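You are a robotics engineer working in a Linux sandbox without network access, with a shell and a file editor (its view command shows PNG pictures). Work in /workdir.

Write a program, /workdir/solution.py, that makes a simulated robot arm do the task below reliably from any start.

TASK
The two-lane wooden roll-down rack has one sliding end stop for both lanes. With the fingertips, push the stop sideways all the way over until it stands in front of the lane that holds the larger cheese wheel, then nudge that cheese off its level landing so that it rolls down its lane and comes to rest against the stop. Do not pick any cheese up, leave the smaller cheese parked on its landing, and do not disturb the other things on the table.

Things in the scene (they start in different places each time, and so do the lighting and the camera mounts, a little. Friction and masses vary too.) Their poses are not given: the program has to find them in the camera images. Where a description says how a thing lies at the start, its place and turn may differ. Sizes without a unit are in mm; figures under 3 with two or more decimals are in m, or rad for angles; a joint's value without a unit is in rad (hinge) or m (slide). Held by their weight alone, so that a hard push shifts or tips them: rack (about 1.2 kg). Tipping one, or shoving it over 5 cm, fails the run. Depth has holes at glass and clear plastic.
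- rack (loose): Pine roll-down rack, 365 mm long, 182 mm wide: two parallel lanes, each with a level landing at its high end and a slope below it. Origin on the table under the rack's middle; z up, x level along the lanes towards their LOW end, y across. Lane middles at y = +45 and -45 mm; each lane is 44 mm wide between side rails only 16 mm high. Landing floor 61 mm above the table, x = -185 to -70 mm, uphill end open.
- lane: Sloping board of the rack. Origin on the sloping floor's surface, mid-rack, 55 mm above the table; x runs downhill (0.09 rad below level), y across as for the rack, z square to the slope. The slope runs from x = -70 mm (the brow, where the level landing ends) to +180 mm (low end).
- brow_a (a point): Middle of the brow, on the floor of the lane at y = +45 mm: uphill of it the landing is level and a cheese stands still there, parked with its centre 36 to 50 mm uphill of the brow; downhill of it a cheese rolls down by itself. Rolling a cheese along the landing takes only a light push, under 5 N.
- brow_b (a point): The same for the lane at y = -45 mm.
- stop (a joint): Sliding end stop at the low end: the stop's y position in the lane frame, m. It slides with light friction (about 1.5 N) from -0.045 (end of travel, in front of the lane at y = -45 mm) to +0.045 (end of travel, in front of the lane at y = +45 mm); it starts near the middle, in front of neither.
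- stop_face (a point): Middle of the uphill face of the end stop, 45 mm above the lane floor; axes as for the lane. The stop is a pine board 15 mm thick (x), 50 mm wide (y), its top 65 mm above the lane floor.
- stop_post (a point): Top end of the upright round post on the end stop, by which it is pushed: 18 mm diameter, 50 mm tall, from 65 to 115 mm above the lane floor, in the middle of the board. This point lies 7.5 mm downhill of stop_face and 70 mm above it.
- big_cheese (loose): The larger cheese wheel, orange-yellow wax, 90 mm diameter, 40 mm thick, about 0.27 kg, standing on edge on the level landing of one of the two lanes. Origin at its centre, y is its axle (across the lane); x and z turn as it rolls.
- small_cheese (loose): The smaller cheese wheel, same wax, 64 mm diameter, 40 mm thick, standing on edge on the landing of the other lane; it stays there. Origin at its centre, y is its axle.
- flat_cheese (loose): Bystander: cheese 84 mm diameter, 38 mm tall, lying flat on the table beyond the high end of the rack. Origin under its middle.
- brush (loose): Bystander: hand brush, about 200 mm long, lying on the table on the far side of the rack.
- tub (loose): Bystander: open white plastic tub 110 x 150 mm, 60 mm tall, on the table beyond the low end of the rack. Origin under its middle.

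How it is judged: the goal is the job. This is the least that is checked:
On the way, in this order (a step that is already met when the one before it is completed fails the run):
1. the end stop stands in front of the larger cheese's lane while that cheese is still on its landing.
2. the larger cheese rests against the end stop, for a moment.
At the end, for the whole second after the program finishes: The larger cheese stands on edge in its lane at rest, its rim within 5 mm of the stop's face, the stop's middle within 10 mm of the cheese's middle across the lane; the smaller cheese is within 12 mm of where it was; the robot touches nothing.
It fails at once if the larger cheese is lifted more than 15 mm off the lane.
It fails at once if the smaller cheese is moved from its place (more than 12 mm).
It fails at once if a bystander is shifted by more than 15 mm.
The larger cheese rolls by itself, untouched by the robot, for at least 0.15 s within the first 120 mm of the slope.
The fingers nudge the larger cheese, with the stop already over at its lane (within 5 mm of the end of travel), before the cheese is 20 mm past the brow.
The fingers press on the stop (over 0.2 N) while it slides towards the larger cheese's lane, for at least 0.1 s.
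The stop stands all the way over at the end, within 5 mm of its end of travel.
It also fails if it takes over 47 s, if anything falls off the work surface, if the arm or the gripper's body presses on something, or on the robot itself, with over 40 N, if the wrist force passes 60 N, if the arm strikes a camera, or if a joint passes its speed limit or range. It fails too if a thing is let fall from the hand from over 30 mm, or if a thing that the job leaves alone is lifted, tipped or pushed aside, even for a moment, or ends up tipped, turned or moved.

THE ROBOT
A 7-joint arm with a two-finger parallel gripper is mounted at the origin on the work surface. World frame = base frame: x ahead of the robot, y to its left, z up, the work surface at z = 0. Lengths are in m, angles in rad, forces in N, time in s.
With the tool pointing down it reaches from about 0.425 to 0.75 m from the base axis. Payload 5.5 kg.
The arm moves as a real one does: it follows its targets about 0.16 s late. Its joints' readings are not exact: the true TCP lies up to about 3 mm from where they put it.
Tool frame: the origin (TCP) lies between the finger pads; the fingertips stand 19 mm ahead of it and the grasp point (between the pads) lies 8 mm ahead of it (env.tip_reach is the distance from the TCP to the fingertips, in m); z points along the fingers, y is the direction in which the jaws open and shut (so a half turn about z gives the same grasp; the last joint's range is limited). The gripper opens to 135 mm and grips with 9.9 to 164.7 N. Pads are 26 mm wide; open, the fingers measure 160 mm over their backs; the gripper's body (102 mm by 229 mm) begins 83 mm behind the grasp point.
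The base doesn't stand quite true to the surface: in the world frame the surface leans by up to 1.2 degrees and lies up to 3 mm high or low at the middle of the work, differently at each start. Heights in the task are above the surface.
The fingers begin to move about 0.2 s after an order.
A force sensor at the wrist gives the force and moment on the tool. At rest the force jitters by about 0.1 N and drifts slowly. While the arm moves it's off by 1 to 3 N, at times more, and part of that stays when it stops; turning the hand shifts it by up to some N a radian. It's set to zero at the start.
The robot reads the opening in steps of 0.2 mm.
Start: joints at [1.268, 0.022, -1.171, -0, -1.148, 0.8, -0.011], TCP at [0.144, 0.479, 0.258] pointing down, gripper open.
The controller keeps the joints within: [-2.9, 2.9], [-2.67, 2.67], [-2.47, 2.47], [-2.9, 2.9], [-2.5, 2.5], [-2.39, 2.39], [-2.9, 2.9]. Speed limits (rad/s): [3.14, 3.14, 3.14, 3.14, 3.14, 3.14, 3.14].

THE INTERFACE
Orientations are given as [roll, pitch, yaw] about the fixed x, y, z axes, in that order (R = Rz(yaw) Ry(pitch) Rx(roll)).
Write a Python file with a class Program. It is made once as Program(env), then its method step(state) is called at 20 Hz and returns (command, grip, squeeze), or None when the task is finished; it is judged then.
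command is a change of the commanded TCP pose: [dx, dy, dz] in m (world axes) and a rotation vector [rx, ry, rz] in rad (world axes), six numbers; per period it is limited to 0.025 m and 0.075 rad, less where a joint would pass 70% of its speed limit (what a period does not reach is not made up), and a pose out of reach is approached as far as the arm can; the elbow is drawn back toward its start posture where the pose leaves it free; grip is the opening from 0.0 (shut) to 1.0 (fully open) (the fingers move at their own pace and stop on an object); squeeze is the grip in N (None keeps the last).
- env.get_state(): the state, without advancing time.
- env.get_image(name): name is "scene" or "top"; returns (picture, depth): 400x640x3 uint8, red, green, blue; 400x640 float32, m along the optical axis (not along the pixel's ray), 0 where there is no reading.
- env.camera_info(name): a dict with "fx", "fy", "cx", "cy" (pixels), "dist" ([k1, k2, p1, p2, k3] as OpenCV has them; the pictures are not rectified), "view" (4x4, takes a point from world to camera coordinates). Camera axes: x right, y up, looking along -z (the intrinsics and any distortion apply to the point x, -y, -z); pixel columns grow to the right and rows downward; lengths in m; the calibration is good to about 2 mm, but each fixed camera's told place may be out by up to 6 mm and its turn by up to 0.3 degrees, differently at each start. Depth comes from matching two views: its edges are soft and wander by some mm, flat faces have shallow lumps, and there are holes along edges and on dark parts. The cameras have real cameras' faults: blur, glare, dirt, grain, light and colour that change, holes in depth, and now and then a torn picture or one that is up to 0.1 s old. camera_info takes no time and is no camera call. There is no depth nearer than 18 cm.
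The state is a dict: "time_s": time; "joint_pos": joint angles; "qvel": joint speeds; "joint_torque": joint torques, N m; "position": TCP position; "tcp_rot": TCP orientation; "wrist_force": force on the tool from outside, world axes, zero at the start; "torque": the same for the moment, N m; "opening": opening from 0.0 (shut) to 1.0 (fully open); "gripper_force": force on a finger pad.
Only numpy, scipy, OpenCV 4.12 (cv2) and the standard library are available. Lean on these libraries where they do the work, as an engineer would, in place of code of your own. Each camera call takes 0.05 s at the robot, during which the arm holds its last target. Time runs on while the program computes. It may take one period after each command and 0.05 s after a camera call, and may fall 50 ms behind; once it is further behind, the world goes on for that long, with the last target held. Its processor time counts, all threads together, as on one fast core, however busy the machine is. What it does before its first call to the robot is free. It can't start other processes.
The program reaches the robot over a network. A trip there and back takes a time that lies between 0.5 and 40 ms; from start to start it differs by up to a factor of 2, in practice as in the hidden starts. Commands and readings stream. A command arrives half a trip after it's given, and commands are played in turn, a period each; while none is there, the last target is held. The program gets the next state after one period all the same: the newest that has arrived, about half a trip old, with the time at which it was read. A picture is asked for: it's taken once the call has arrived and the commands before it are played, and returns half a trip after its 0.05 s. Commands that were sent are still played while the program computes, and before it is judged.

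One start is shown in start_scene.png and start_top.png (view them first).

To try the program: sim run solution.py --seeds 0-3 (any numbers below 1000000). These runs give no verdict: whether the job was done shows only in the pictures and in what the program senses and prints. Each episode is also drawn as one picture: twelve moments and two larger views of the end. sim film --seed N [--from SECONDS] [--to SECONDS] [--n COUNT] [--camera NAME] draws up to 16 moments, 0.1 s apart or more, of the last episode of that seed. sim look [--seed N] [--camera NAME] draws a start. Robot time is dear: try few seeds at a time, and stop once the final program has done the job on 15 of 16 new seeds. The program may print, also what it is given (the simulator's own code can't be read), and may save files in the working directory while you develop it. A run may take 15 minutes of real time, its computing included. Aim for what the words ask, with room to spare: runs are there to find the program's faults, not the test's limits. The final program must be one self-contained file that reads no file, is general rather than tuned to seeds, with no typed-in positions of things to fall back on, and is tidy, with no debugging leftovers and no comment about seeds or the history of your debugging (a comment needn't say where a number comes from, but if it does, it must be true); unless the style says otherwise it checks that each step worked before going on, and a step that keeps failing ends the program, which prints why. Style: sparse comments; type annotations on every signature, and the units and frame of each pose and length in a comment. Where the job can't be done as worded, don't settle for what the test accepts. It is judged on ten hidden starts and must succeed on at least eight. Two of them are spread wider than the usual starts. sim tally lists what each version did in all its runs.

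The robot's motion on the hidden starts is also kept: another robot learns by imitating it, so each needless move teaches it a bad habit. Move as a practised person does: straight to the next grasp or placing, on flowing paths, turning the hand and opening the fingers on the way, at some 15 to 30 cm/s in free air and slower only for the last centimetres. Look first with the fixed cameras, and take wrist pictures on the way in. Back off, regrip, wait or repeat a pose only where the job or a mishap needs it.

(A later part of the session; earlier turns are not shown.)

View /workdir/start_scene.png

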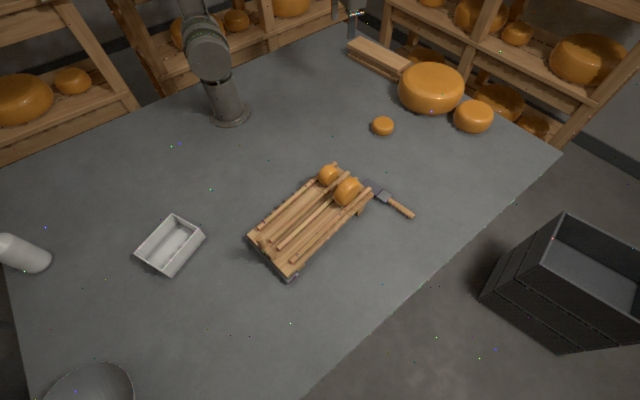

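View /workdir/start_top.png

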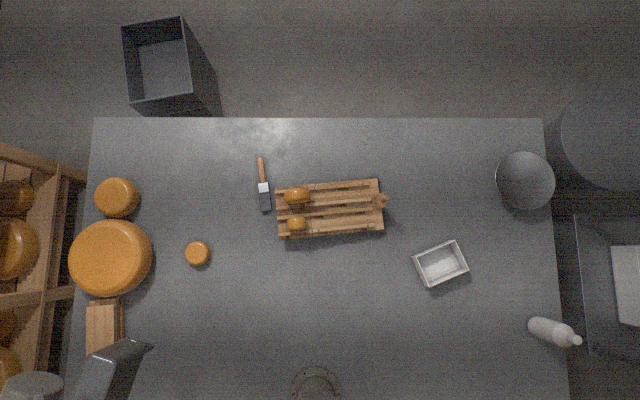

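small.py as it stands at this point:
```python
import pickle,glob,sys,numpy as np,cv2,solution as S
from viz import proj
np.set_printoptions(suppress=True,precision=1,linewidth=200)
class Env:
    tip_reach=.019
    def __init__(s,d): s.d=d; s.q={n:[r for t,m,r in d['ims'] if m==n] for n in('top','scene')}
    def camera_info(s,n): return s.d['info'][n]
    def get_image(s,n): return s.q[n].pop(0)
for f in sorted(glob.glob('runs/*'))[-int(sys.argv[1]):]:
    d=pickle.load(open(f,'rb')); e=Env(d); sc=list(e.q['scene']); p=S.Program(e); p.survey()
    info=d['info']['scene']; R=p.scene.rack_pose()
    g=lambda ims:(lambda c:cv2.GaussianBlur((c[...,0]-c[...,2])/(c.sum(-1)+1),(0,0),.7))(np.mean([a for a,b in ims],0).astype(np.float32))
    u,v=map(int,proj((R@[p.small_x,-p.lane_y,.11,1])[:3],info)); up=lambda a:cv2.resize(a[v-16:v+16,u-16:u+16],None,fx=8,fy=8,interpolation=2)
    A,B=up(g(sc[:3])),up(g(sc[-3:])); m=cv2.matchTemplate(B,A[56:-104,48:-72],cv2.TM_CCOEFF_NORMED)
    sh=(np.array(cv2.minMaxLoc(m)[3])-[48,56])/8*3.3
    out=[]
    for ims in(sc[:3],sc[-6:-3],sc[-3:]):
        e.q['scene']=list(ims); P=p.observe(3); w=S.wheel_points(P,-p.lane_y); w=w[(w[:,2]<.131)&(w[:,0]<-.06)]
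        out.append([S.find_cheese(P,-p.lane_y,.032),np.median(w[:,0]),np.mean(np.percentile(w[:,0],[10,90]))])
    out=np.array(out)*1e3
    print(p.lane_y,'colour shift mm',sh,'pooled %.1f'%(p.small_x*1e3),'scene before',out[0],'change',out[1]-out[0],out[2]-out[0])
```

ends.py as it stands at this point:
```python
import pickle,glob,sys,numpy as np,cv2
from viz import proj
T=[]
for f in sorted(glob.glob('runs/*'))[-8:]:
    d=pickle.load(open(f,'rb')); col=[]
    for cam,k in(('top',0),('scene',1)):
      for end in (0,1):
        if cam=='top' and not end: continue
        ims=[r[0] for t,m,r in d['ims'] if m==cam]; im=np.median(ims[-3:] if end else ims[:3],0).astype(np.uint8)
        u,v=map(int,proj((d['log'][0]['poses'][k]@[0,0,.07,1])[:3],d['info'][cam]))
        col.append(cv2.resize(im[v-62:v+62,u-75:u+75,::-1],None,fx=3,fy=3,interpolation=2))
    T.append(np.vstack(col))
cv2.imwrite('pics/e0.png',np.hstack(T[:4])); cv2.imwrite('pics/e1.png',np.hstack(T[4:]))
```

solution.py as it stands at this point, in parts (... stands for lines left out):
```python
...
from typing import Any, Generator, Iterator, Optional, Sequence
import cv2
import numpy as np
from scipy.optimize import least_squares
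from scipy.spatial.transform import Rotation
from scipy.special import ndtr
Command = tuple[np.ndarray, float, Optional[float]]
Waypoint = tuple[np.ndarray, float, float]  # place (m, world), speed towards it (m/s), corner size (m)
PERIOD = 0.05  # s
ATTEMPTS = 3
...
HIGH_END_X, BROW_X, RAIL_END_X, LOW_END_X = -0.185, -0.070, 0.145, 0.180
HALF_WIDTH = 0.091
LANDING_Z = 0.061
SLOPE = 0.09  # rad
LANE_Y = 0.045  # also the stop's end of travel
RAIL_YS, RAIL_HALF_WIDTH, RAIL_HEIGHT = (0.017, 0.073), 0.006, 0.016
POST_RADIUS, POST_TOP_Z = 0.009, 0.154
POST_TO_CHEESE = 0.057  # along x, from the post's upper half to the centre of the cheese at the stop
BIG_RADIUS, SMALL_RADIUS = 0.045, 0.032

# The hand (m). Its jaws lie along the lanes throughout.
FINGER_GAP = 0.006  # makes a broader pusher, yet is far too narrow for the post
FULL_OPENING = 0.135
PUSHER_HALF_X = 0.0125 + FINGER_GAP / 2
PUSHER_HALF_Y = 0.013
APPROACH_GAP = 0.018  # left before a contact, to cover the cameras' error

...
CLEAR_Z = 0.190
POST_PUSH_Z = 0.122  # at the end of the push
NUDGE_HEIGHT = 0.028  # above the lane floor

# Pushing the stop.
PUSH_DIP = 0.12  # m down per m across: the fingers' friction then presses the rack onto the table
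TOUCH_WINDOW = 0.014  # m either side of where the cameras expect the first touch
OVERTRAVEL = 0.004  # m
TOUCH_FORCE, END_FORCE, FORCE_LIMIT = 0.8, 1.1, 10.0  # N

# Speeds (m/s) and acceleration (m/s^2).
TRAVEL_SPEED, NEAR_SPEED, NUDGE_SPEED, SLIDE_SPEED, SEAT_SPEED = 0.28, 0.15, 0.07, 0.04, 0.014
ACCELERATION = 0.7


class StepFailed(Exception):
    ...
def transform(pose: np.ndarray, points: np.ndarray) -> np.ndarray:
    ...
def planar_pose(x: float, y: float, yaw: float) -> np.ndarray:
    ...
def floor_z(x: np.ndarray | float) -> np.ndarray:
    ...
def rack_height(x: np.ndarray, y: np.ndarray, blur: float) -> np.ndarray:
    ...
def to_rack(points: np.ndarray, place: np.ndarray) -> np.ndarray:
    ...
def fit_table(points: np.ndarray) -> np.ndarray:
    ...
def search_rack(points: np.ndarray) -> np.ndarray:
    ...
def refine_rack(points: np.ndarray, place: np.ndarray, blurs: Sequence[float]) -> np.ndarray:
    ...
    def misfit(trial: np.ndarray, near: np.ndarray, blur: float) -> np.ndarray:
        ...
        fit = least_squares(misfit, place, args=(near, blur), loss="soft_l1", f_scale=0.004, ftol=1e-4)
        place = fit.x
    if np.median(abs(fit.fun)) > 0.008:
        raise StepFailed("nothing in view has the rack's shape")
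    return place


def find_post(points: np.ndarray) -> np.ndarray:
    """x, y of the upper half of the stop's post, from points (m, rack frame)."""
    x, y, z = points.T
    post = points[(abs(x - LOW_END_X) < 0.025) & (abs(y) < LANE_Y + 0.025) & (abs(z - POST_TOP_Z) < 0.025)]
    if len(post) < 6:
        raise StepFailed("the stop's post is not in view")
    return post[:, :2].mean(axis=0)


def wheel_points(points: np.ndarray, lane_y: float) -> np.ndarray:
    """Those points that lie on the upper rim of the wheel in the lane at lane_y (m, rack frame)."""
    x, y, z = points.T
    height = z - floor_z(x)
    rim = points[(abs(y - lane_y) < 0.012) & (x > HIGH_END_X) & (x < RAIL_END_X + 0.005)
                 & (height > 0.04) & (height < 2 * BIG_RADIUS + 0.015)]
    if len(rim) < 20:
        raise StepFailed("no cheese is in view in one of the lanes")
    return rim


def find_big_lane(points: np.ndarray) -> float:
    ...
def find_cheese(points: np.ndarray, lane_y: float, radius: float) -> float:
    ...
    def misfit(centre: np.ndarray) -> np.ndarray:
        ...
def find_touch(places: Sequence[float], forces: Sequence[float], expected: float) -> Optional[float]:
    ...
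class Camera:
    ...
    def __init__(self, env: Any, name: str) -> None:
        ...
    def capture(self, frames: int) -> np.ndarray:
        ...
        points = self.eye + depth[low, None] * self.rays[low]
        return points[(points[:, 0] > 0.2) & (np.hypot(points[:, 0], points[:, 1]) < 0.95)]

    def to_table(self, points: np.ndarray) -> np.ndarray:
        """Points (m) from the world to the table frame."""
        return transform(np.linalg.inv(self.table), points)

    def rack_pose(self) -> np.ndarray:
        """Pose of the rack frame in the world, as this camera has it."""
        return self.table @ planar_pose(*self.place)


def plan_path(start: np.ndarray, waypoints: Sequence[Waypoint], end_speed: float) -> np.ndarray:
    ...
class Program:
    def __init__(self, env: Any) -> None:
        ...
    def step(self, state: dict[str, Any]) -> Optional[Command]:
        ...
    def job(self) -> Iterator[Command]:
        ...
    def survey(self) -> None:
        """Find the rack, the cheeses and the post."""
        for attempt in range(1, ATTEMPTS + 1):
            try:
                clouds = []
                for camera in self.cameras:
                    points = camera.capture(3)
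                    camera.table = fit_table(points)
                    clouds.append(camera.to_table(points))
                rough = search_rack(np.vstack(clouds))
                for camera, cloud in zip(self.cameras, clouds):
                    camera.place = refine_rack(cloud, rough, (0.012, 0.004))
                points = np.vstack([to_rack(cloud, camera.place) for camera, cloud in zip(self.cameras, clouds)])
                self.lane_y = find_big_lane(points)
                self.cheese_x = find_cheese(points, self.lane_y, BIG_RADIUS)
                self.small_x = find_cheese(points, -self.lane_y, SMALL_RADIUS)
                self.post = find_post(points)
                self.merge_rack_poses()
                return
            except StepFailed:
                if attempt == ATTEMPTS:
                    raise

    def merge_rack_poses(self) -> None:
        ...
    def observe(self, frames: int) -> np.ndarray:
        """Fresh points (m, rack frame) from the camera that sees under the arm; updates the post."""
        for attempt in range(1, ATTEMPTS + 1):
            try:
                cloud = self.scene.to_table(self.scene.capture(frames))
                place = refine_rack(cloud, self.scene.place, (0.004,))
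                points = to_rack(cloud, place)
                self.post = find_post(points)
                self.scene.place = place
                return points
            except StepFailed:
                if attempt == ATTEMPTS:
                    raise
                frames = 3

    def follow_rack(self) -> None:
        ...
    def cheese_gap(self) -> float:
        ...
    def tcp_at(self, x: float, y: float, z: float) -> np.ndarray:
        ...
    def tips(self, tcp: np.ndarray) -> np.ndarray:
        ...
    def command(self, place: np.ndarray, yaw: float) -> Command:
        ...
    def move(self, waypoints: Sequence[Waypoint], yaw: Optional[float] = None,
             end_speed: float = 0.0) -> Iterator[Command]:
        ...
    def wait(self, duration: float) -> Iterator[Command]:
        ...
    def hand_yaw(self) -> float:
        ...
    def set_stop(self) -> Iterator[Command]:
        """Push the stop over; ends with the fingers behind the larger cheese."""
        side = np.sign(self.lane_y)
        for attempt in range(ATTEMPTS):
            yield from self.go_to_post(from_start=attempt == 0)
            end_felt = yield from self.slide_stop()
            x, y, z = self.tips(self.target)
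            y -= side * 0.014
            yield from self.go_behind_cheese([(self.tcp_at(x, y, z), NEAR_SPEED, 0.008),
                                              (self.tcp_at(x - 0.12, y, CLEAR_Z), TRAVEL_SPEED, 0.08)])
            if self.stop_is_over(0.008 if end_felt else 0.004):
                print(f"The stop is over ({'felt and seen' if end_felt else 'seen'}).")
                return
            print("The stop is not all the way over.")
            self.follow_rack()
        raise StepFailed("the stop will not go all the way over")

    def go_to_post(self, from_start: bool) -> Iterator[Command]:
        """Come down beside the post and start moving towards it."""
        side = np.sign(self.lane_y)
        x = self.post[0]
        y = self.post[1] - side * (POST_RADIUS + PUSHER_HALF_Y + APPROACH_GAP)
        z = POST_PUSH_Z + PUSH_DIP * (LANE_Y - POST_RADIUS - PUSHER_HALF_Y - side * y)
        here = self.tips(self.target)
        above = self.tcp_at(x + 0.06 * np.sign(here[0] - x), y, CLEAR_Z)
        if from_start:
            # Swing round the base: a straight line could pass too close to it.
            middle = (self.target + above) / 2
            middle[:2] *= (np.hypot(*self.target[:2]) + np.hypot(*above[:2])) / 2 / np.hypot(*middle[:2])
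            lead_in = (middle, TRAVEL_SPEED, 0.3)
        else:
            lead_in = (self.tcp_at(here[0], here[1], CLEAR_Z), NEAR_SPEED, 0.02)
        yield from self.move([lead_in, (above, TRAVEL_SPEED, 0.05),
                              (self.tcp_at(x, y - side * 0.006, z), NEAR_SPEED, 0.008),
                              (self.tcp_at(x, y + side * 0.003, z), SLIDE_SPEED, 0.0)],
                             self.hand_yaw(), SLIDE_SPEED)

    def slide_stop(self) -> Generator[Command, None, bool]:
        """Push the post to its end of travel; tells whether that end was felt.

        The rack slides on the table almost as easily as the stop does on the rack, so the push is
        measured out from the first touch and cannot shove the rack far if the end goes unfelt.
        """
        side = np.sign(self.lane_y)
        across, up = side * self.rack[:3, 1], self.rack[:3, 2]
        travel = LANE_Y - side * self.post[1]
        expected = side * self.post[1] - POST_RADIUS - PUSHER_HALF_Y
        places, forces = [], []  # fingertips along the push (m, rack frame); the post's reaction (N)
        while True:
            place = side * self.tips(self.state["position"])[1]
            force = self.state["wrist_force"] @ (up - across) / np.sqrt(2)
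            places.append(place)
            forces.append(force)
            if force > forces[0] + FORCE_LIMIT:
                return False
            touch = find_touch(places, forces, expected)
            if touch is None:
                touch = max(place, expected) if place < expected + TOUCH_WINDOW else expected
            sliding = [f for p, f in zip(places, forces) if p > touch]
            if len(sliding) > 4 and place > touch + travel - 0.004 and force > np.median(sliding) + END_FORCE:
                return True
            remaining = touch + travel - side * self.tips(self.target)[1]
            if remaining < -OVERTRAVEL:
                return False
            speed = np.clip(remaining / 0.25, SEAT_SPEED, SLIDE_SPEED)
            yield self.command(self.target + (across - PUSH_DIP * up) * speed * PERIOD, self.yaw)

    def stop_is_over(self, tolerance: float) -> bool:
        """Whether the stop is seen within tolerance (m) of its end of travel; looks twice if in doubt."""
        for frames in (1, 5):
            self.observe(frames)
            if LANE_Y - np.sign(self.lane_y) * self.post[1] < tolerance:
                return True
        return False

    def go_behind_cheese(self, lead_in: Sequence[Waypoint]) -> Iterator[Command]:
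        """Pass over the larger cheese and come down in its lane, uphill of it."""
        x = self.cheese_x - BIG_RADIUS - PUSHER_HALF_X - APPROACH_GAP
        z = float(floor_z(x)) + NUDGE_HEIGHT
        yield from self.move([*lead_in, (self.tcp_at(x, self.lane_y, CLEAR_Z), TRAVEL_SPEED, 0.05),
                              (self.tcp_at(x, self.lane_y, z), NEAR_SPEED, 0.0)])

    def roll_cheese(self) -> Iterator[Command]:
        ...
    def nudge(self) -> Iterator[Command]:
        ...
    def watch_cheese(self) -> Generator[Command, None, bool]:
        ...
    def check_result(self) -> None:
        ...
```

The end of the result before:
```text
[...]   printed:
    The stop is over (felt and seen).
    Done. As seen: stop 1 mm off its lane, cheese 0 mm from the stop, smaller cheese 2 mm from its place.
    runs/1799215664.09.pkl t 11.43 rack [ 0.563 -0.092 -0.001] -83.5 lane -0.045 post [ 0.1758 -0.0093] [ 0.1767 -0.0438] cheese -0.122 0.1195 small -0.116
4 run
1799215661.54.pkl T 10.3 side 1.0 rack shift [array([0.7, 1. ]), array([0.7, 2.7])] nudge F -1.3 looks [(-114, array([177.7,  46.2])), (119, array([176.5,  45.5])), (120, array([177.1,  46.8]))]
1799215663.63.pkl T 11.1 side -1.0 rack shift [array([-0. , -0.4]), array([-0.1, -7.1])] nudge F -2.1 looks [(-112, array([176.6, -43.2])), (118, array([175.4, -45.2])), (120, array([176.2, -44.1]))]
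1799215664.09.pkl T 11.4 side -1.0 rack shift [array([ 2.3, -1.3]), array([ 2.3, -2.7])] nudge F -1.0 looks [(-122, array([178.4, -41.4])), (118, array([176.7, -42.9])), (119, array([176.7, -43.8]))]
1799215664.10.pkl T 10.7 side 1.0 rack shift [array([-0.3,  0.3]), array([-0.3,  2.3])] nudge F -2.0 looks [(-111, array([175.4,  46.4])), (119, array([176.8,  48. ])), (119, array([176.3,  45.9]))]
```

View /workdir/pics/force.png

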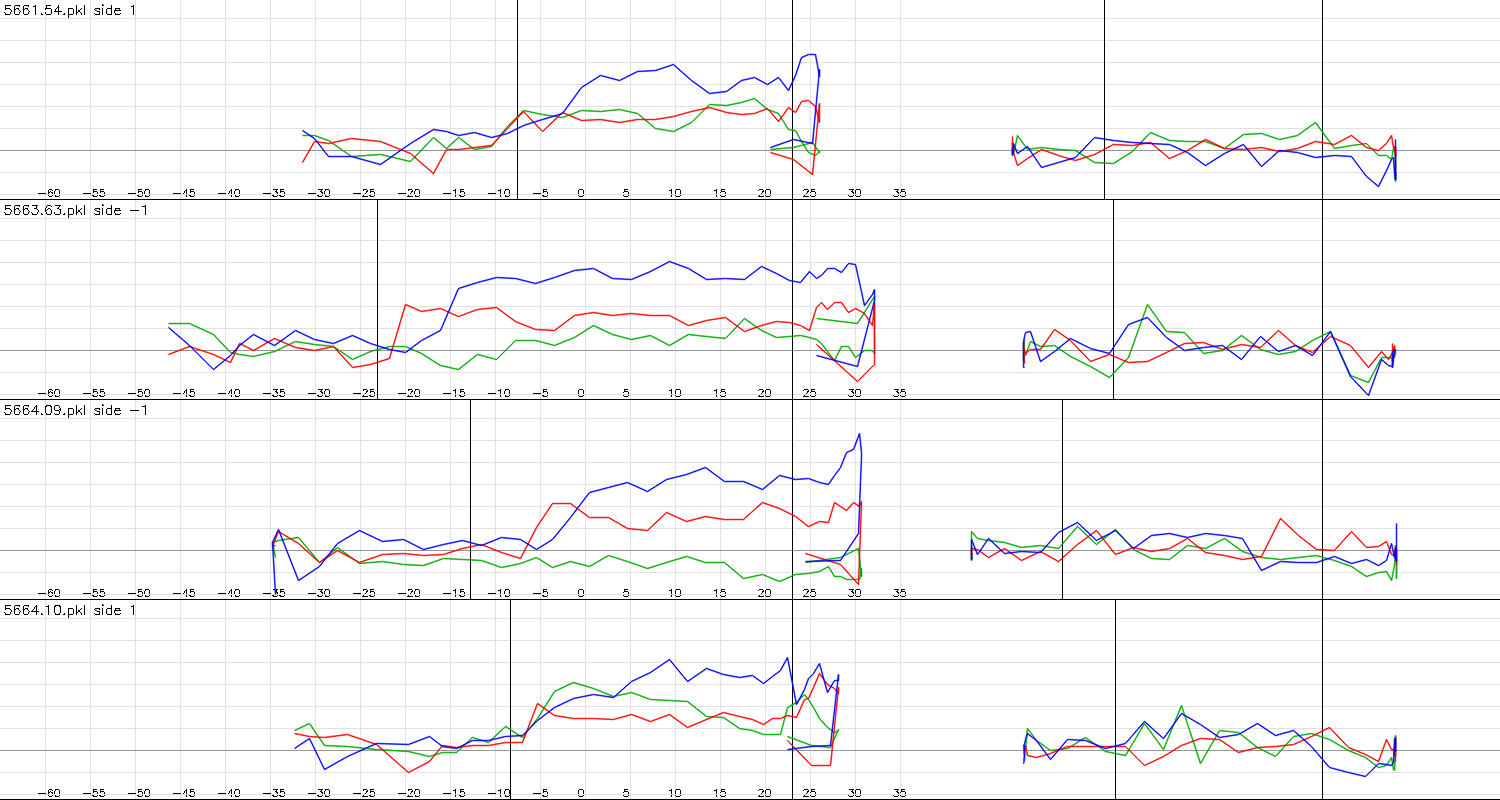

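```bash
cd /workdir; cp lean.py solution.py; python3 - <<'E'
s=open('solution.py').read()
def rep(a,b,n=1):
    global s
    assert s.count(a)==n,(a,s.count(a))
    s=s.replace(a,b)
def between(a,b,new):
    global s
    i=s.index(a); j=s.index(b,i) if b else len(s)
    s=s[:i]+new+s[j:]
rep("OVERTRAVEL = 0.004  # m\nTOUCH_FORCE, END_FORCE, FORCE_LIMIT = 0.8, 1.1, 10.0  # N",
    "OVERTRAVEL = 0.003  # m\nTOUCH_FORCE, END_FORCE, FORCE_LIMIT = 0.7, 1.0, 8.0  # N, along the push")
between("def find_post","def wheel_points",'''def find_post(points: np.ndarray, eye: np.ndarray) -> np.ndarray:
    """x, y of the upper half of the stop's post, from points seen mostly from eye (all m, rack frame)."""
    x, y, z = points.T
    post = points[(abs(x - LOW_END_X) < 0.025) & (abs(y) < LANE_Y + 0.025) & (abs(z - POST_TOP_Z) < 0.025)]
    if len(post) < 6:
        raise StepFailed("the stop's post is not in view")
    seen = post[:, :2].mean(axis=0)
    sight = seen - eye[:2]
    return seen + POST_NEAR_SIDE * sight / np.linalg.norm(sight)


''')
rep("POST_TO_CHEESE = 0.057","POST_NEAR_SIDE = 0.0015  # how far the post's visible points lie in front of its axis, on average\nPOST_TO_CHEESE = 0.057")
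rep('''    def rack_pose(self)''','''    def eye_on_rack(self) -> np.ndarray:
        """The camera's place (m, rack frame)."""
        return to_rack(self.to_table(self.eye), self.place)

    def rack_pose(self)''')
rep('''                points = np.vstack([to_rack(cloud, camera.place) for camera, cloud in zip(self.cameras, clouds)])
''','''                top, scene = (to_rack(cloud, camera.place) for camera, cloud in zip(self.cameras, clouds))
                points = np.vstack([top, scene])
''')
rep("self.small_x = find_cheese(points,","self.small_x = find_cheese(scene,")
rep("self.post = find_post(points)","self.post = find_post(points, self.scene.eye_on_rack())",2)
rep("end_felt = yield from self.slide_stop()","yield from self.slide_stop()")
rep('''            if self.stop_is_over(0.008 if end_felt else 0.004):
                print(f"The stop is over ({'felt and seen' if end_felt else 'seen'}).")
''','''            if self.stop_is_over():
''')
between("    def slide_stop","        side = np.sign(self.lane_y)\n        across",'''    def slide_stop(self) -> Iterator[Command]:
        """Push the post to its end of travel.

        On a slippery table that end can hardly be felt, so the push is measured out from the first touch.
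        """
''')
between('''            force = self.state["wrist_force"]''',"    def go_behind_cheese",'''            force = -self.state["wrist_force"] @ across
            places.append(place)
            forces.append(force)
            touch = find_touch(places, forces, expected)
            if touch is None:
                touch = max(place, expected) if place < expected + TOUCH_WINDOW else expected
            sliding = [f for p, f in zip(places, forces) if p > touch]
            at_end = len(sliding) > 4 and place > touch + travel - 0.003 and force > np.median(sliding) + END_FORCE
            remaining = touch + travel - progress(self.target)
            if at_end or remaining < -OVERTRAVEL or force > forces[0] + FORCE_LIMIT:
                return
            speed = np.clip(remaining / 0.25, SEAT_SPEED, SLIDE_SPEED)
            yield self.command(self.target + (across - PUSH_DIP * up) * speed * PERIOD, self.attitude)

    def stop_is_over(self) -> bool:
        """Whether the stop is seen at its end of travel; looks longer if in doubt."""
        for frames in (1, 5):
            self.observe(frames)
            if LANE_Y - np.sign(self.lane_y) * self.post[1] < 0.0045:
                return True
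        return False

''')
rep("# The hand (m). Its jaws lie along the lanes throughout.","# The hand (m), with its jaws along the lanes: x and y as for the rack.")
open('solution.py','w').write(s)
E
awk 'length>120' solution.py; md5sum solution.py; cat solution.py wrap.txt > dev.py; sim run dev.py --seeds 102,200,201,202 | grep -v drawn;  python3 rep.py 4
```

View /workdir/pics/force.png

```text
fd449942bfb701fa214b3d4b41b8ba04  solution.py
seed 102: ran (12.86 s, 0.19 s of it while the program computed)
  peaks (forces smoothed over 0.04 s; joint_speed as a share of its limit): {'wrist_N': 3.42, 'joint_speed': 0.21}
  printed:
    Done. As seen: stop 2 mm off its lane, cheese 3 mm from the stop, smaller cheese 0 mm from its place.
    runs/1799215744.40.pkl t 10.82 rack [0.501 0.024 0.   ] -95.5 lane -0.045 post [ 0.1763 -0.0015] [ 0.1761 -0.0425] cheese -0.1108 0.1165 small -0.1177
seed 200: ran (12.47 s, 0.21 s of it while the program computed)
  peaks (forces smoothed over 0.04 s; joint_speed as a share of its limit): {'wrist_N': 3.97, 'joint_speed': 0.21}
  printed:
    Done. As seen: stop 2 mm off its lane, cheese -4 mm from the stop, smaller cheese 0 mm from its place.
    runs/1799215746.51.pkl t 10.44 rack [0.529 0.062 0.002] -98.9 lane 0.045 post [0.1757 0.0132] [0.174  0.0429] cheese -0.1123 0.1209 small -0.1269
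seed 201: ran (13.65 s, 0.23 s of it while the program computed)
  peaks (forces smoothed over 0.04 s; joint_speed as a share of its limit): {'wrist_N': 5.85, 'joint_speed': 0.2}
  printed:
    Done. As seen: stop 0 mm off its lane, cheese 1 mm from the stop, smaller cheese 6 mm from its place.
    runs/1799215746.42.pkl t 11.67 rack [ 0.596 -0.103 -0.008] -87.1 lane 0.045 post [ 0.1772 -0.015 ] [0.1745 0.0452] cheese -0.1114 0.1164 small -0.1099
seed 202: ran (13.32 s, 0.22 s of it while the program computed)
  peaks (forces smoothed over 0.04 s; joint_speed as a share of its limit): {'wrist_N': 5.53, 'joint_speed': 0.21}
  printed:
    Done. As seen: stop 3 mm off its lane, cheese 0 mm from the stop, smaller cheese 0 mm from its place.
    runs/1799215747.56.pkl t 11.25 rack [ 0.494  0.1   -0.005] -84.5 lane -0.045 post [ 0.1746 -0.0038] [ 0.1762 -0.0421] cheese -0.12 0.119 small -0.1223
4 run
1799215744.40.pkl T 10.8 side -1.0 rack shift [array([ 0.8, -0.4]), array([0.8, 0.4])] nudge F -3.1 looks [(-111, array([175.3, -45.2])), (121, array([174. , -42.9])), (116, array([176.1, -42.5]))]
1799215746.42.pkl T 11.7 side 1.0 rack shift [array([3.3, 0.9]), array([3.3, 1.1])] nudge F -2.5 looks [(-111, array([176.4,  44.6])), (118, array([176.3,  44.2])), (116, array([174.5,  45.2]))]
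1799215746.51.pkl T 10.4 side 1.0 rack shift [array([2.1, 0.4]), array([2.1, 1. ])] nudge F -2.1 looks [(-112, array([171.6,  43.5])), (123, array([175.5,  43.7])), (121, array([174. ,  42.9]))]
1799215747.56.pkl T 11.2 side -1.0 rack shift [array([0.2, 0.1]), array([ 0.2, -2.3])] nudge F -1.9 looks [(-120, array([175.4, -47.1])), (125, array([177.6, -41.2])), (119, array([176.5, -44. ])), (119, array([176.2, -42.1]))]
```

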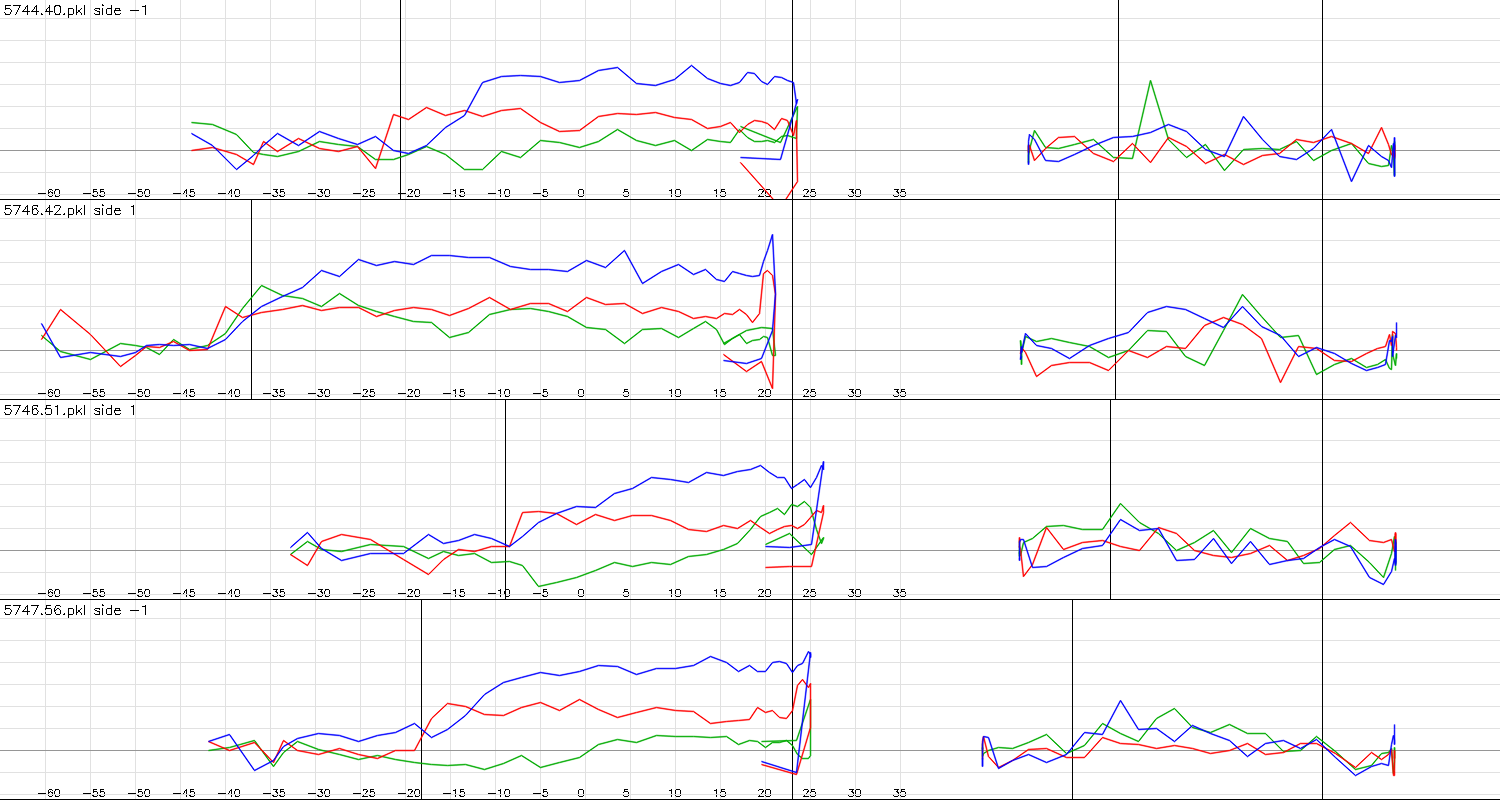

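```bash
cd /workdir; sed -i 's/^OVERTRAVEL = 0.003  # m/OVERTRAVEL = 0.005  # m beyond the reckoned end, if that end is not felt/; s/self.post\[1\] < 0.0045/self.post[1] < 0.005/' solution.py; md5sum solution.py; cat solution.py wrap.txt > dev.py; for s in 300-303 304-307; do sim run dev.py --seeds $s | grep -v drawn; done; python3 rep.py 8; python3 small.py 8; python3 ends.py
```

View /workdir/pics/force.png

View /workdir/pics/e0.png

View /workdir/pics/e1.png

```text
eed5c001ba2a6b29bdf59a9113df3de1  solution.py
seed 300: ran (13.76 s, 0.23 s of it while the program computed)
  peaks (forces smoothed over 0.04 s; joint_speed as a share of its limit): {'wrist_N': 4.89, 'joint_speed': 0.17}
  printed:
    Done. As seen: stop 1 mm off its lane, cheese 1 mm from the stop, smaller cheese 1 mm from its place.
    runs/1799215795.52.pkl t 11.58 rack [0.637 0.082 0.   ] -97.1 lane -0.045 post [0.1764 0.0126] [ 0.1755 -0.0461] cheese -0.1147 0.1179 small -0.114
seed 301: ran (13.95 s, 0.23 s of it while the program computed)
  peaks (forces smoothed over 0.04 s; joint_speed as a share of its limit): {'wrist_N': 4.74, 'joint_speed': 0.18}
  printed:
    Done. As seen: stop 1 mm off its lane, cheese -1 mm from the stop, smaller cheese 2 mm from its place.
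    runs/1799215796.62.pkl t 11.81 rack [ 0.58  -0.033 -0.005] -77.6 lane -0.045 post [0.1772 0.0053] [ 0.1773 -0.0444] cheese -0.1213 0.1216 small -0.1102
seed 302: ran (13.98 s, 0.26 s of it while the program computed)
  peaks (forces smoothed over 0.04 s; joint_speed as a share of its limit): {'wrist_N': 4.53, 'joint_speed': 0.19}
  printed:
    Done. As seen: stop 2 mm off its lane, cheese -3 mm from the stop, smaller cheese 2 mm from its place.
    runs/1799215795.67.pkl t 11.92 rack [ 0.659 -0.034 -0.   ] -88.6 lane 0.045 post [ 0.1762 -0.0103] [0.1753 0.0469] cheese -0.1225 0.1212 small -0.1099
seed 303: ran (13.48 s, 0.27 s of it while the program computed)
  peaks (forces smoothed over 0.04 s; joint_speed as a share of its limit): {'wrist_N': 5.93, 'joint_speed': 0.2}
  printed:
    Done. As seen: stop 1 mm off its lane, cheese -1 mm from the stop, smaller cheese 0 mm from its place.
    runs/1799215795.54.pkl t 11.39 rack [ 0.531  0.034 -0.004] -96.7 lane -0.045 post [0.1751 0.0008] [ 0.1773 -0.0437] cheese -0.1217 0.121 small -0.1109
4 run
seed 304: ran (12.91 s, 0.19 s of it while the program computed)
  peaks (forces smoothed over 0.04 s; joint_speed as a share of its limit): {'wrist_N': 5.18, 'joint_speed': 0.21}
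  printed:
    Done. As seen: stop 1 mm off its lane, cheese -2 mm from the stop, smaller cheese 0 mm from its place.
    runs/1799215824.98.pkl t 10.82 rack [0.468 0.153 0.002] -85.8 lane 0.045 post [ 0.1753 -0.0144] [0.1754 0.0439] cheese -0.1179 0.1205 small -0.1203
seed 305: ran (12.77 s, 0.17 s of it while the program computed)
  peaks (forces smoothed over 0.04 s; joint_speed as a share of its limit): {'wrist_N': 6.04, 'joint_speed': 0.24}
  printed:
    Done. As seen: stop 1 mm off its lane, cheese 1 mm from the stop, smaller cheese 1 mm from its place.
    runs/1799215825.35.pkl t 10.62 rack [0.445 0.099 0.003] -88.2 lane -0.045 post [ 0.1772 -0.0157] [ 0.1771 -0.0463] cheese -0.1204 0.1195 small -0.1203
seed 306: ran (13.11 s, 0.35 s of it while the program computed)
  peaks (forces smoothed over 0.04 s; joint_speed as a share of its limit): {'wrist_N': 4.14, 'joint_speed': 0.17}
  printed:
    Done. As seen: stop 0 mm off its lane, cheese 3 mm from the stop, smaller cheese 2 mm from its place.
    runs/1799215825.91.pkl t 11.1 rack [0.605 0.066 0.002] -79.7 lane -0.045 post [ 0.1764 -0.0115] [ 0.1774 -0.045 ] cheese -0.1217 0.1173 small -0.1107
seed 307: ran (13.44 s, 0.21 s of it while the program computed)
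  peaks (forces smoothed over 0.04 s; joint_speed as a share of its limit): {'wrist_N': 4.38, 'joint_speed': 0.18}
  printed:
    Done. As seen: stop 1 mm off its lane, cheese -1 mm from the stop, smaller cheese 1 mm from its place.
    runs/1799215828.79.pkl t 11.38 rack [ 0.568 -0.069 -0.003] -78.2 lane -0.045 post [ 0.177  -0.0118] [ 0.1758 -0.0435] cheese -0.1188 0.1195 small -0.118
4 run
1799215795.52.pkl T 11.6 side -1.0 rack shift [array([ 0.5, -0.2]), array([ 0.5, -0.2])] nudge F -4.2 looks [(-115, array([176. , -45.4])), (119, array([177.8, -43.9])), (118, array([175.5, -46.1]))]
1799215795.54.pkl T 11.4 side -1.0 rack shift [array([ 0.2, -0.6]), array([ 0.2, -3. ])] nudge F -1.0 looks [(-122, array([178.4, -44. ])), (123, array([178.1, -46.3])), (121, array([177.3, -43.7]))]
1799215795.67.pkl T 11.9 side 1.0 rack shift [array([2.2, 1.6]), array([2.2, 3.3])] nudge F -1.0 looks [(-123, array([176. ,  46.1])), (119, array([175.8,  46.4])), (121, array([175.3,  46.9]))]
1799215796.62.pkl T 11.8 side -1.0 rack shift [array([ 0.4, -0.3]), array([ 0.4, -0.8])] nudge F -1.1 looks [(-121, array([178.8, -43.9])), (118, array([177.9, -44. ])), (122, array([177.3, -44.4]))]
1799215824.98.pkl T 10.8 side 1.0 rack shift [array([-0.1,  1.2]), array([-0.1,  0.6])] nudge F -1.2 looks [(-118, array([178.,  44.])), (121, array([175.4,  45.2])), (120, array([175.4,  43.9]))]
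1799215825.35.pkl T 10.6 side -1.0 rack shift [array([1.2, 0.1]), array([ 1.2, -2.4])] nudge F -1.7 looks [(-120, array([177.1, -47.5])), (120, array([176.6, -47.9])), (119, array([177.1, -46.3]))]
1799215825.91.pkl T 11.1 side -1.0 rack shift [array([ 1.5, -1.1]), array([ 1.5, -0.9])] nudge F -0.9 looks [(-122, array([177.3, -48.1])), (118, array([179.7, -45. ])), (117, array([177.4, -45. ]))]
1799215828.79.pkl T 11.4 side -1.0 rack shift [array([ 1.7, -0.6]), array([ 1.7, -1.4])] nudge F -2.5 looks [(-119, array([176. , -43.7])), (121, array([174.2, -43.9])), (119, array([175.8, -43.5]))]
-0.045 colour shift mm [ 1.2 -0.4] pooled -114.0 scene before [-114.  -102.2 -107.7] change [0.8 0.5 1.1] [0.  0.7 2. ]
-0.045 colour shift mm [-0.4 -1.2] pooled -110.9 scene before [-110.9 -100.4 -105.5] change [-0.3 -0.3  0.6] [ 0.4 -0.4  0.7]
0.045 colour shift mm [-19.8  23.5] pooled -109.9 scene before [-109.9 -100.1 -106.2] change [-2.4 10.1 16.1] [-2.4 10.4 16. ]
-0.045 colour shift mm [ 0.8 -1.2] pooled -110.2 scene before [-110.2  -98.5 -104. ] change [-2.2  0.4  0. ] [-2.2  0.5 -1.8]
0.045 colour shift mm [0.4 0.4] pooled -120.3 scene before [-120.3 -107.1 -112.8] change [ 0.4 -1.   1.9] [-0.4 -2.7 -0.1]
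-0.045 colour shift mm [ -8.2 -11.1] pooled -120.3 scene before [-120.3 -107.2 -113.6] change [-1.  -2.   1.6] [ 0.8 -0.1  2.6]
-0.045 colour shift mm [ 0.  -0.4] pooled -110.7 scene before [-110.7  -97.4 -104.2] change [-1.5 -0.6 -1.2] [-1.5 -0.1 -2. ]
-0.045 colour shift mm [-0.4 -0.8] pooled -118.0 scene before [-118.  -106.4 -112.3] change [-0.6 -1.3 -0.8] [-0.5 -2.2 -0. ]
```

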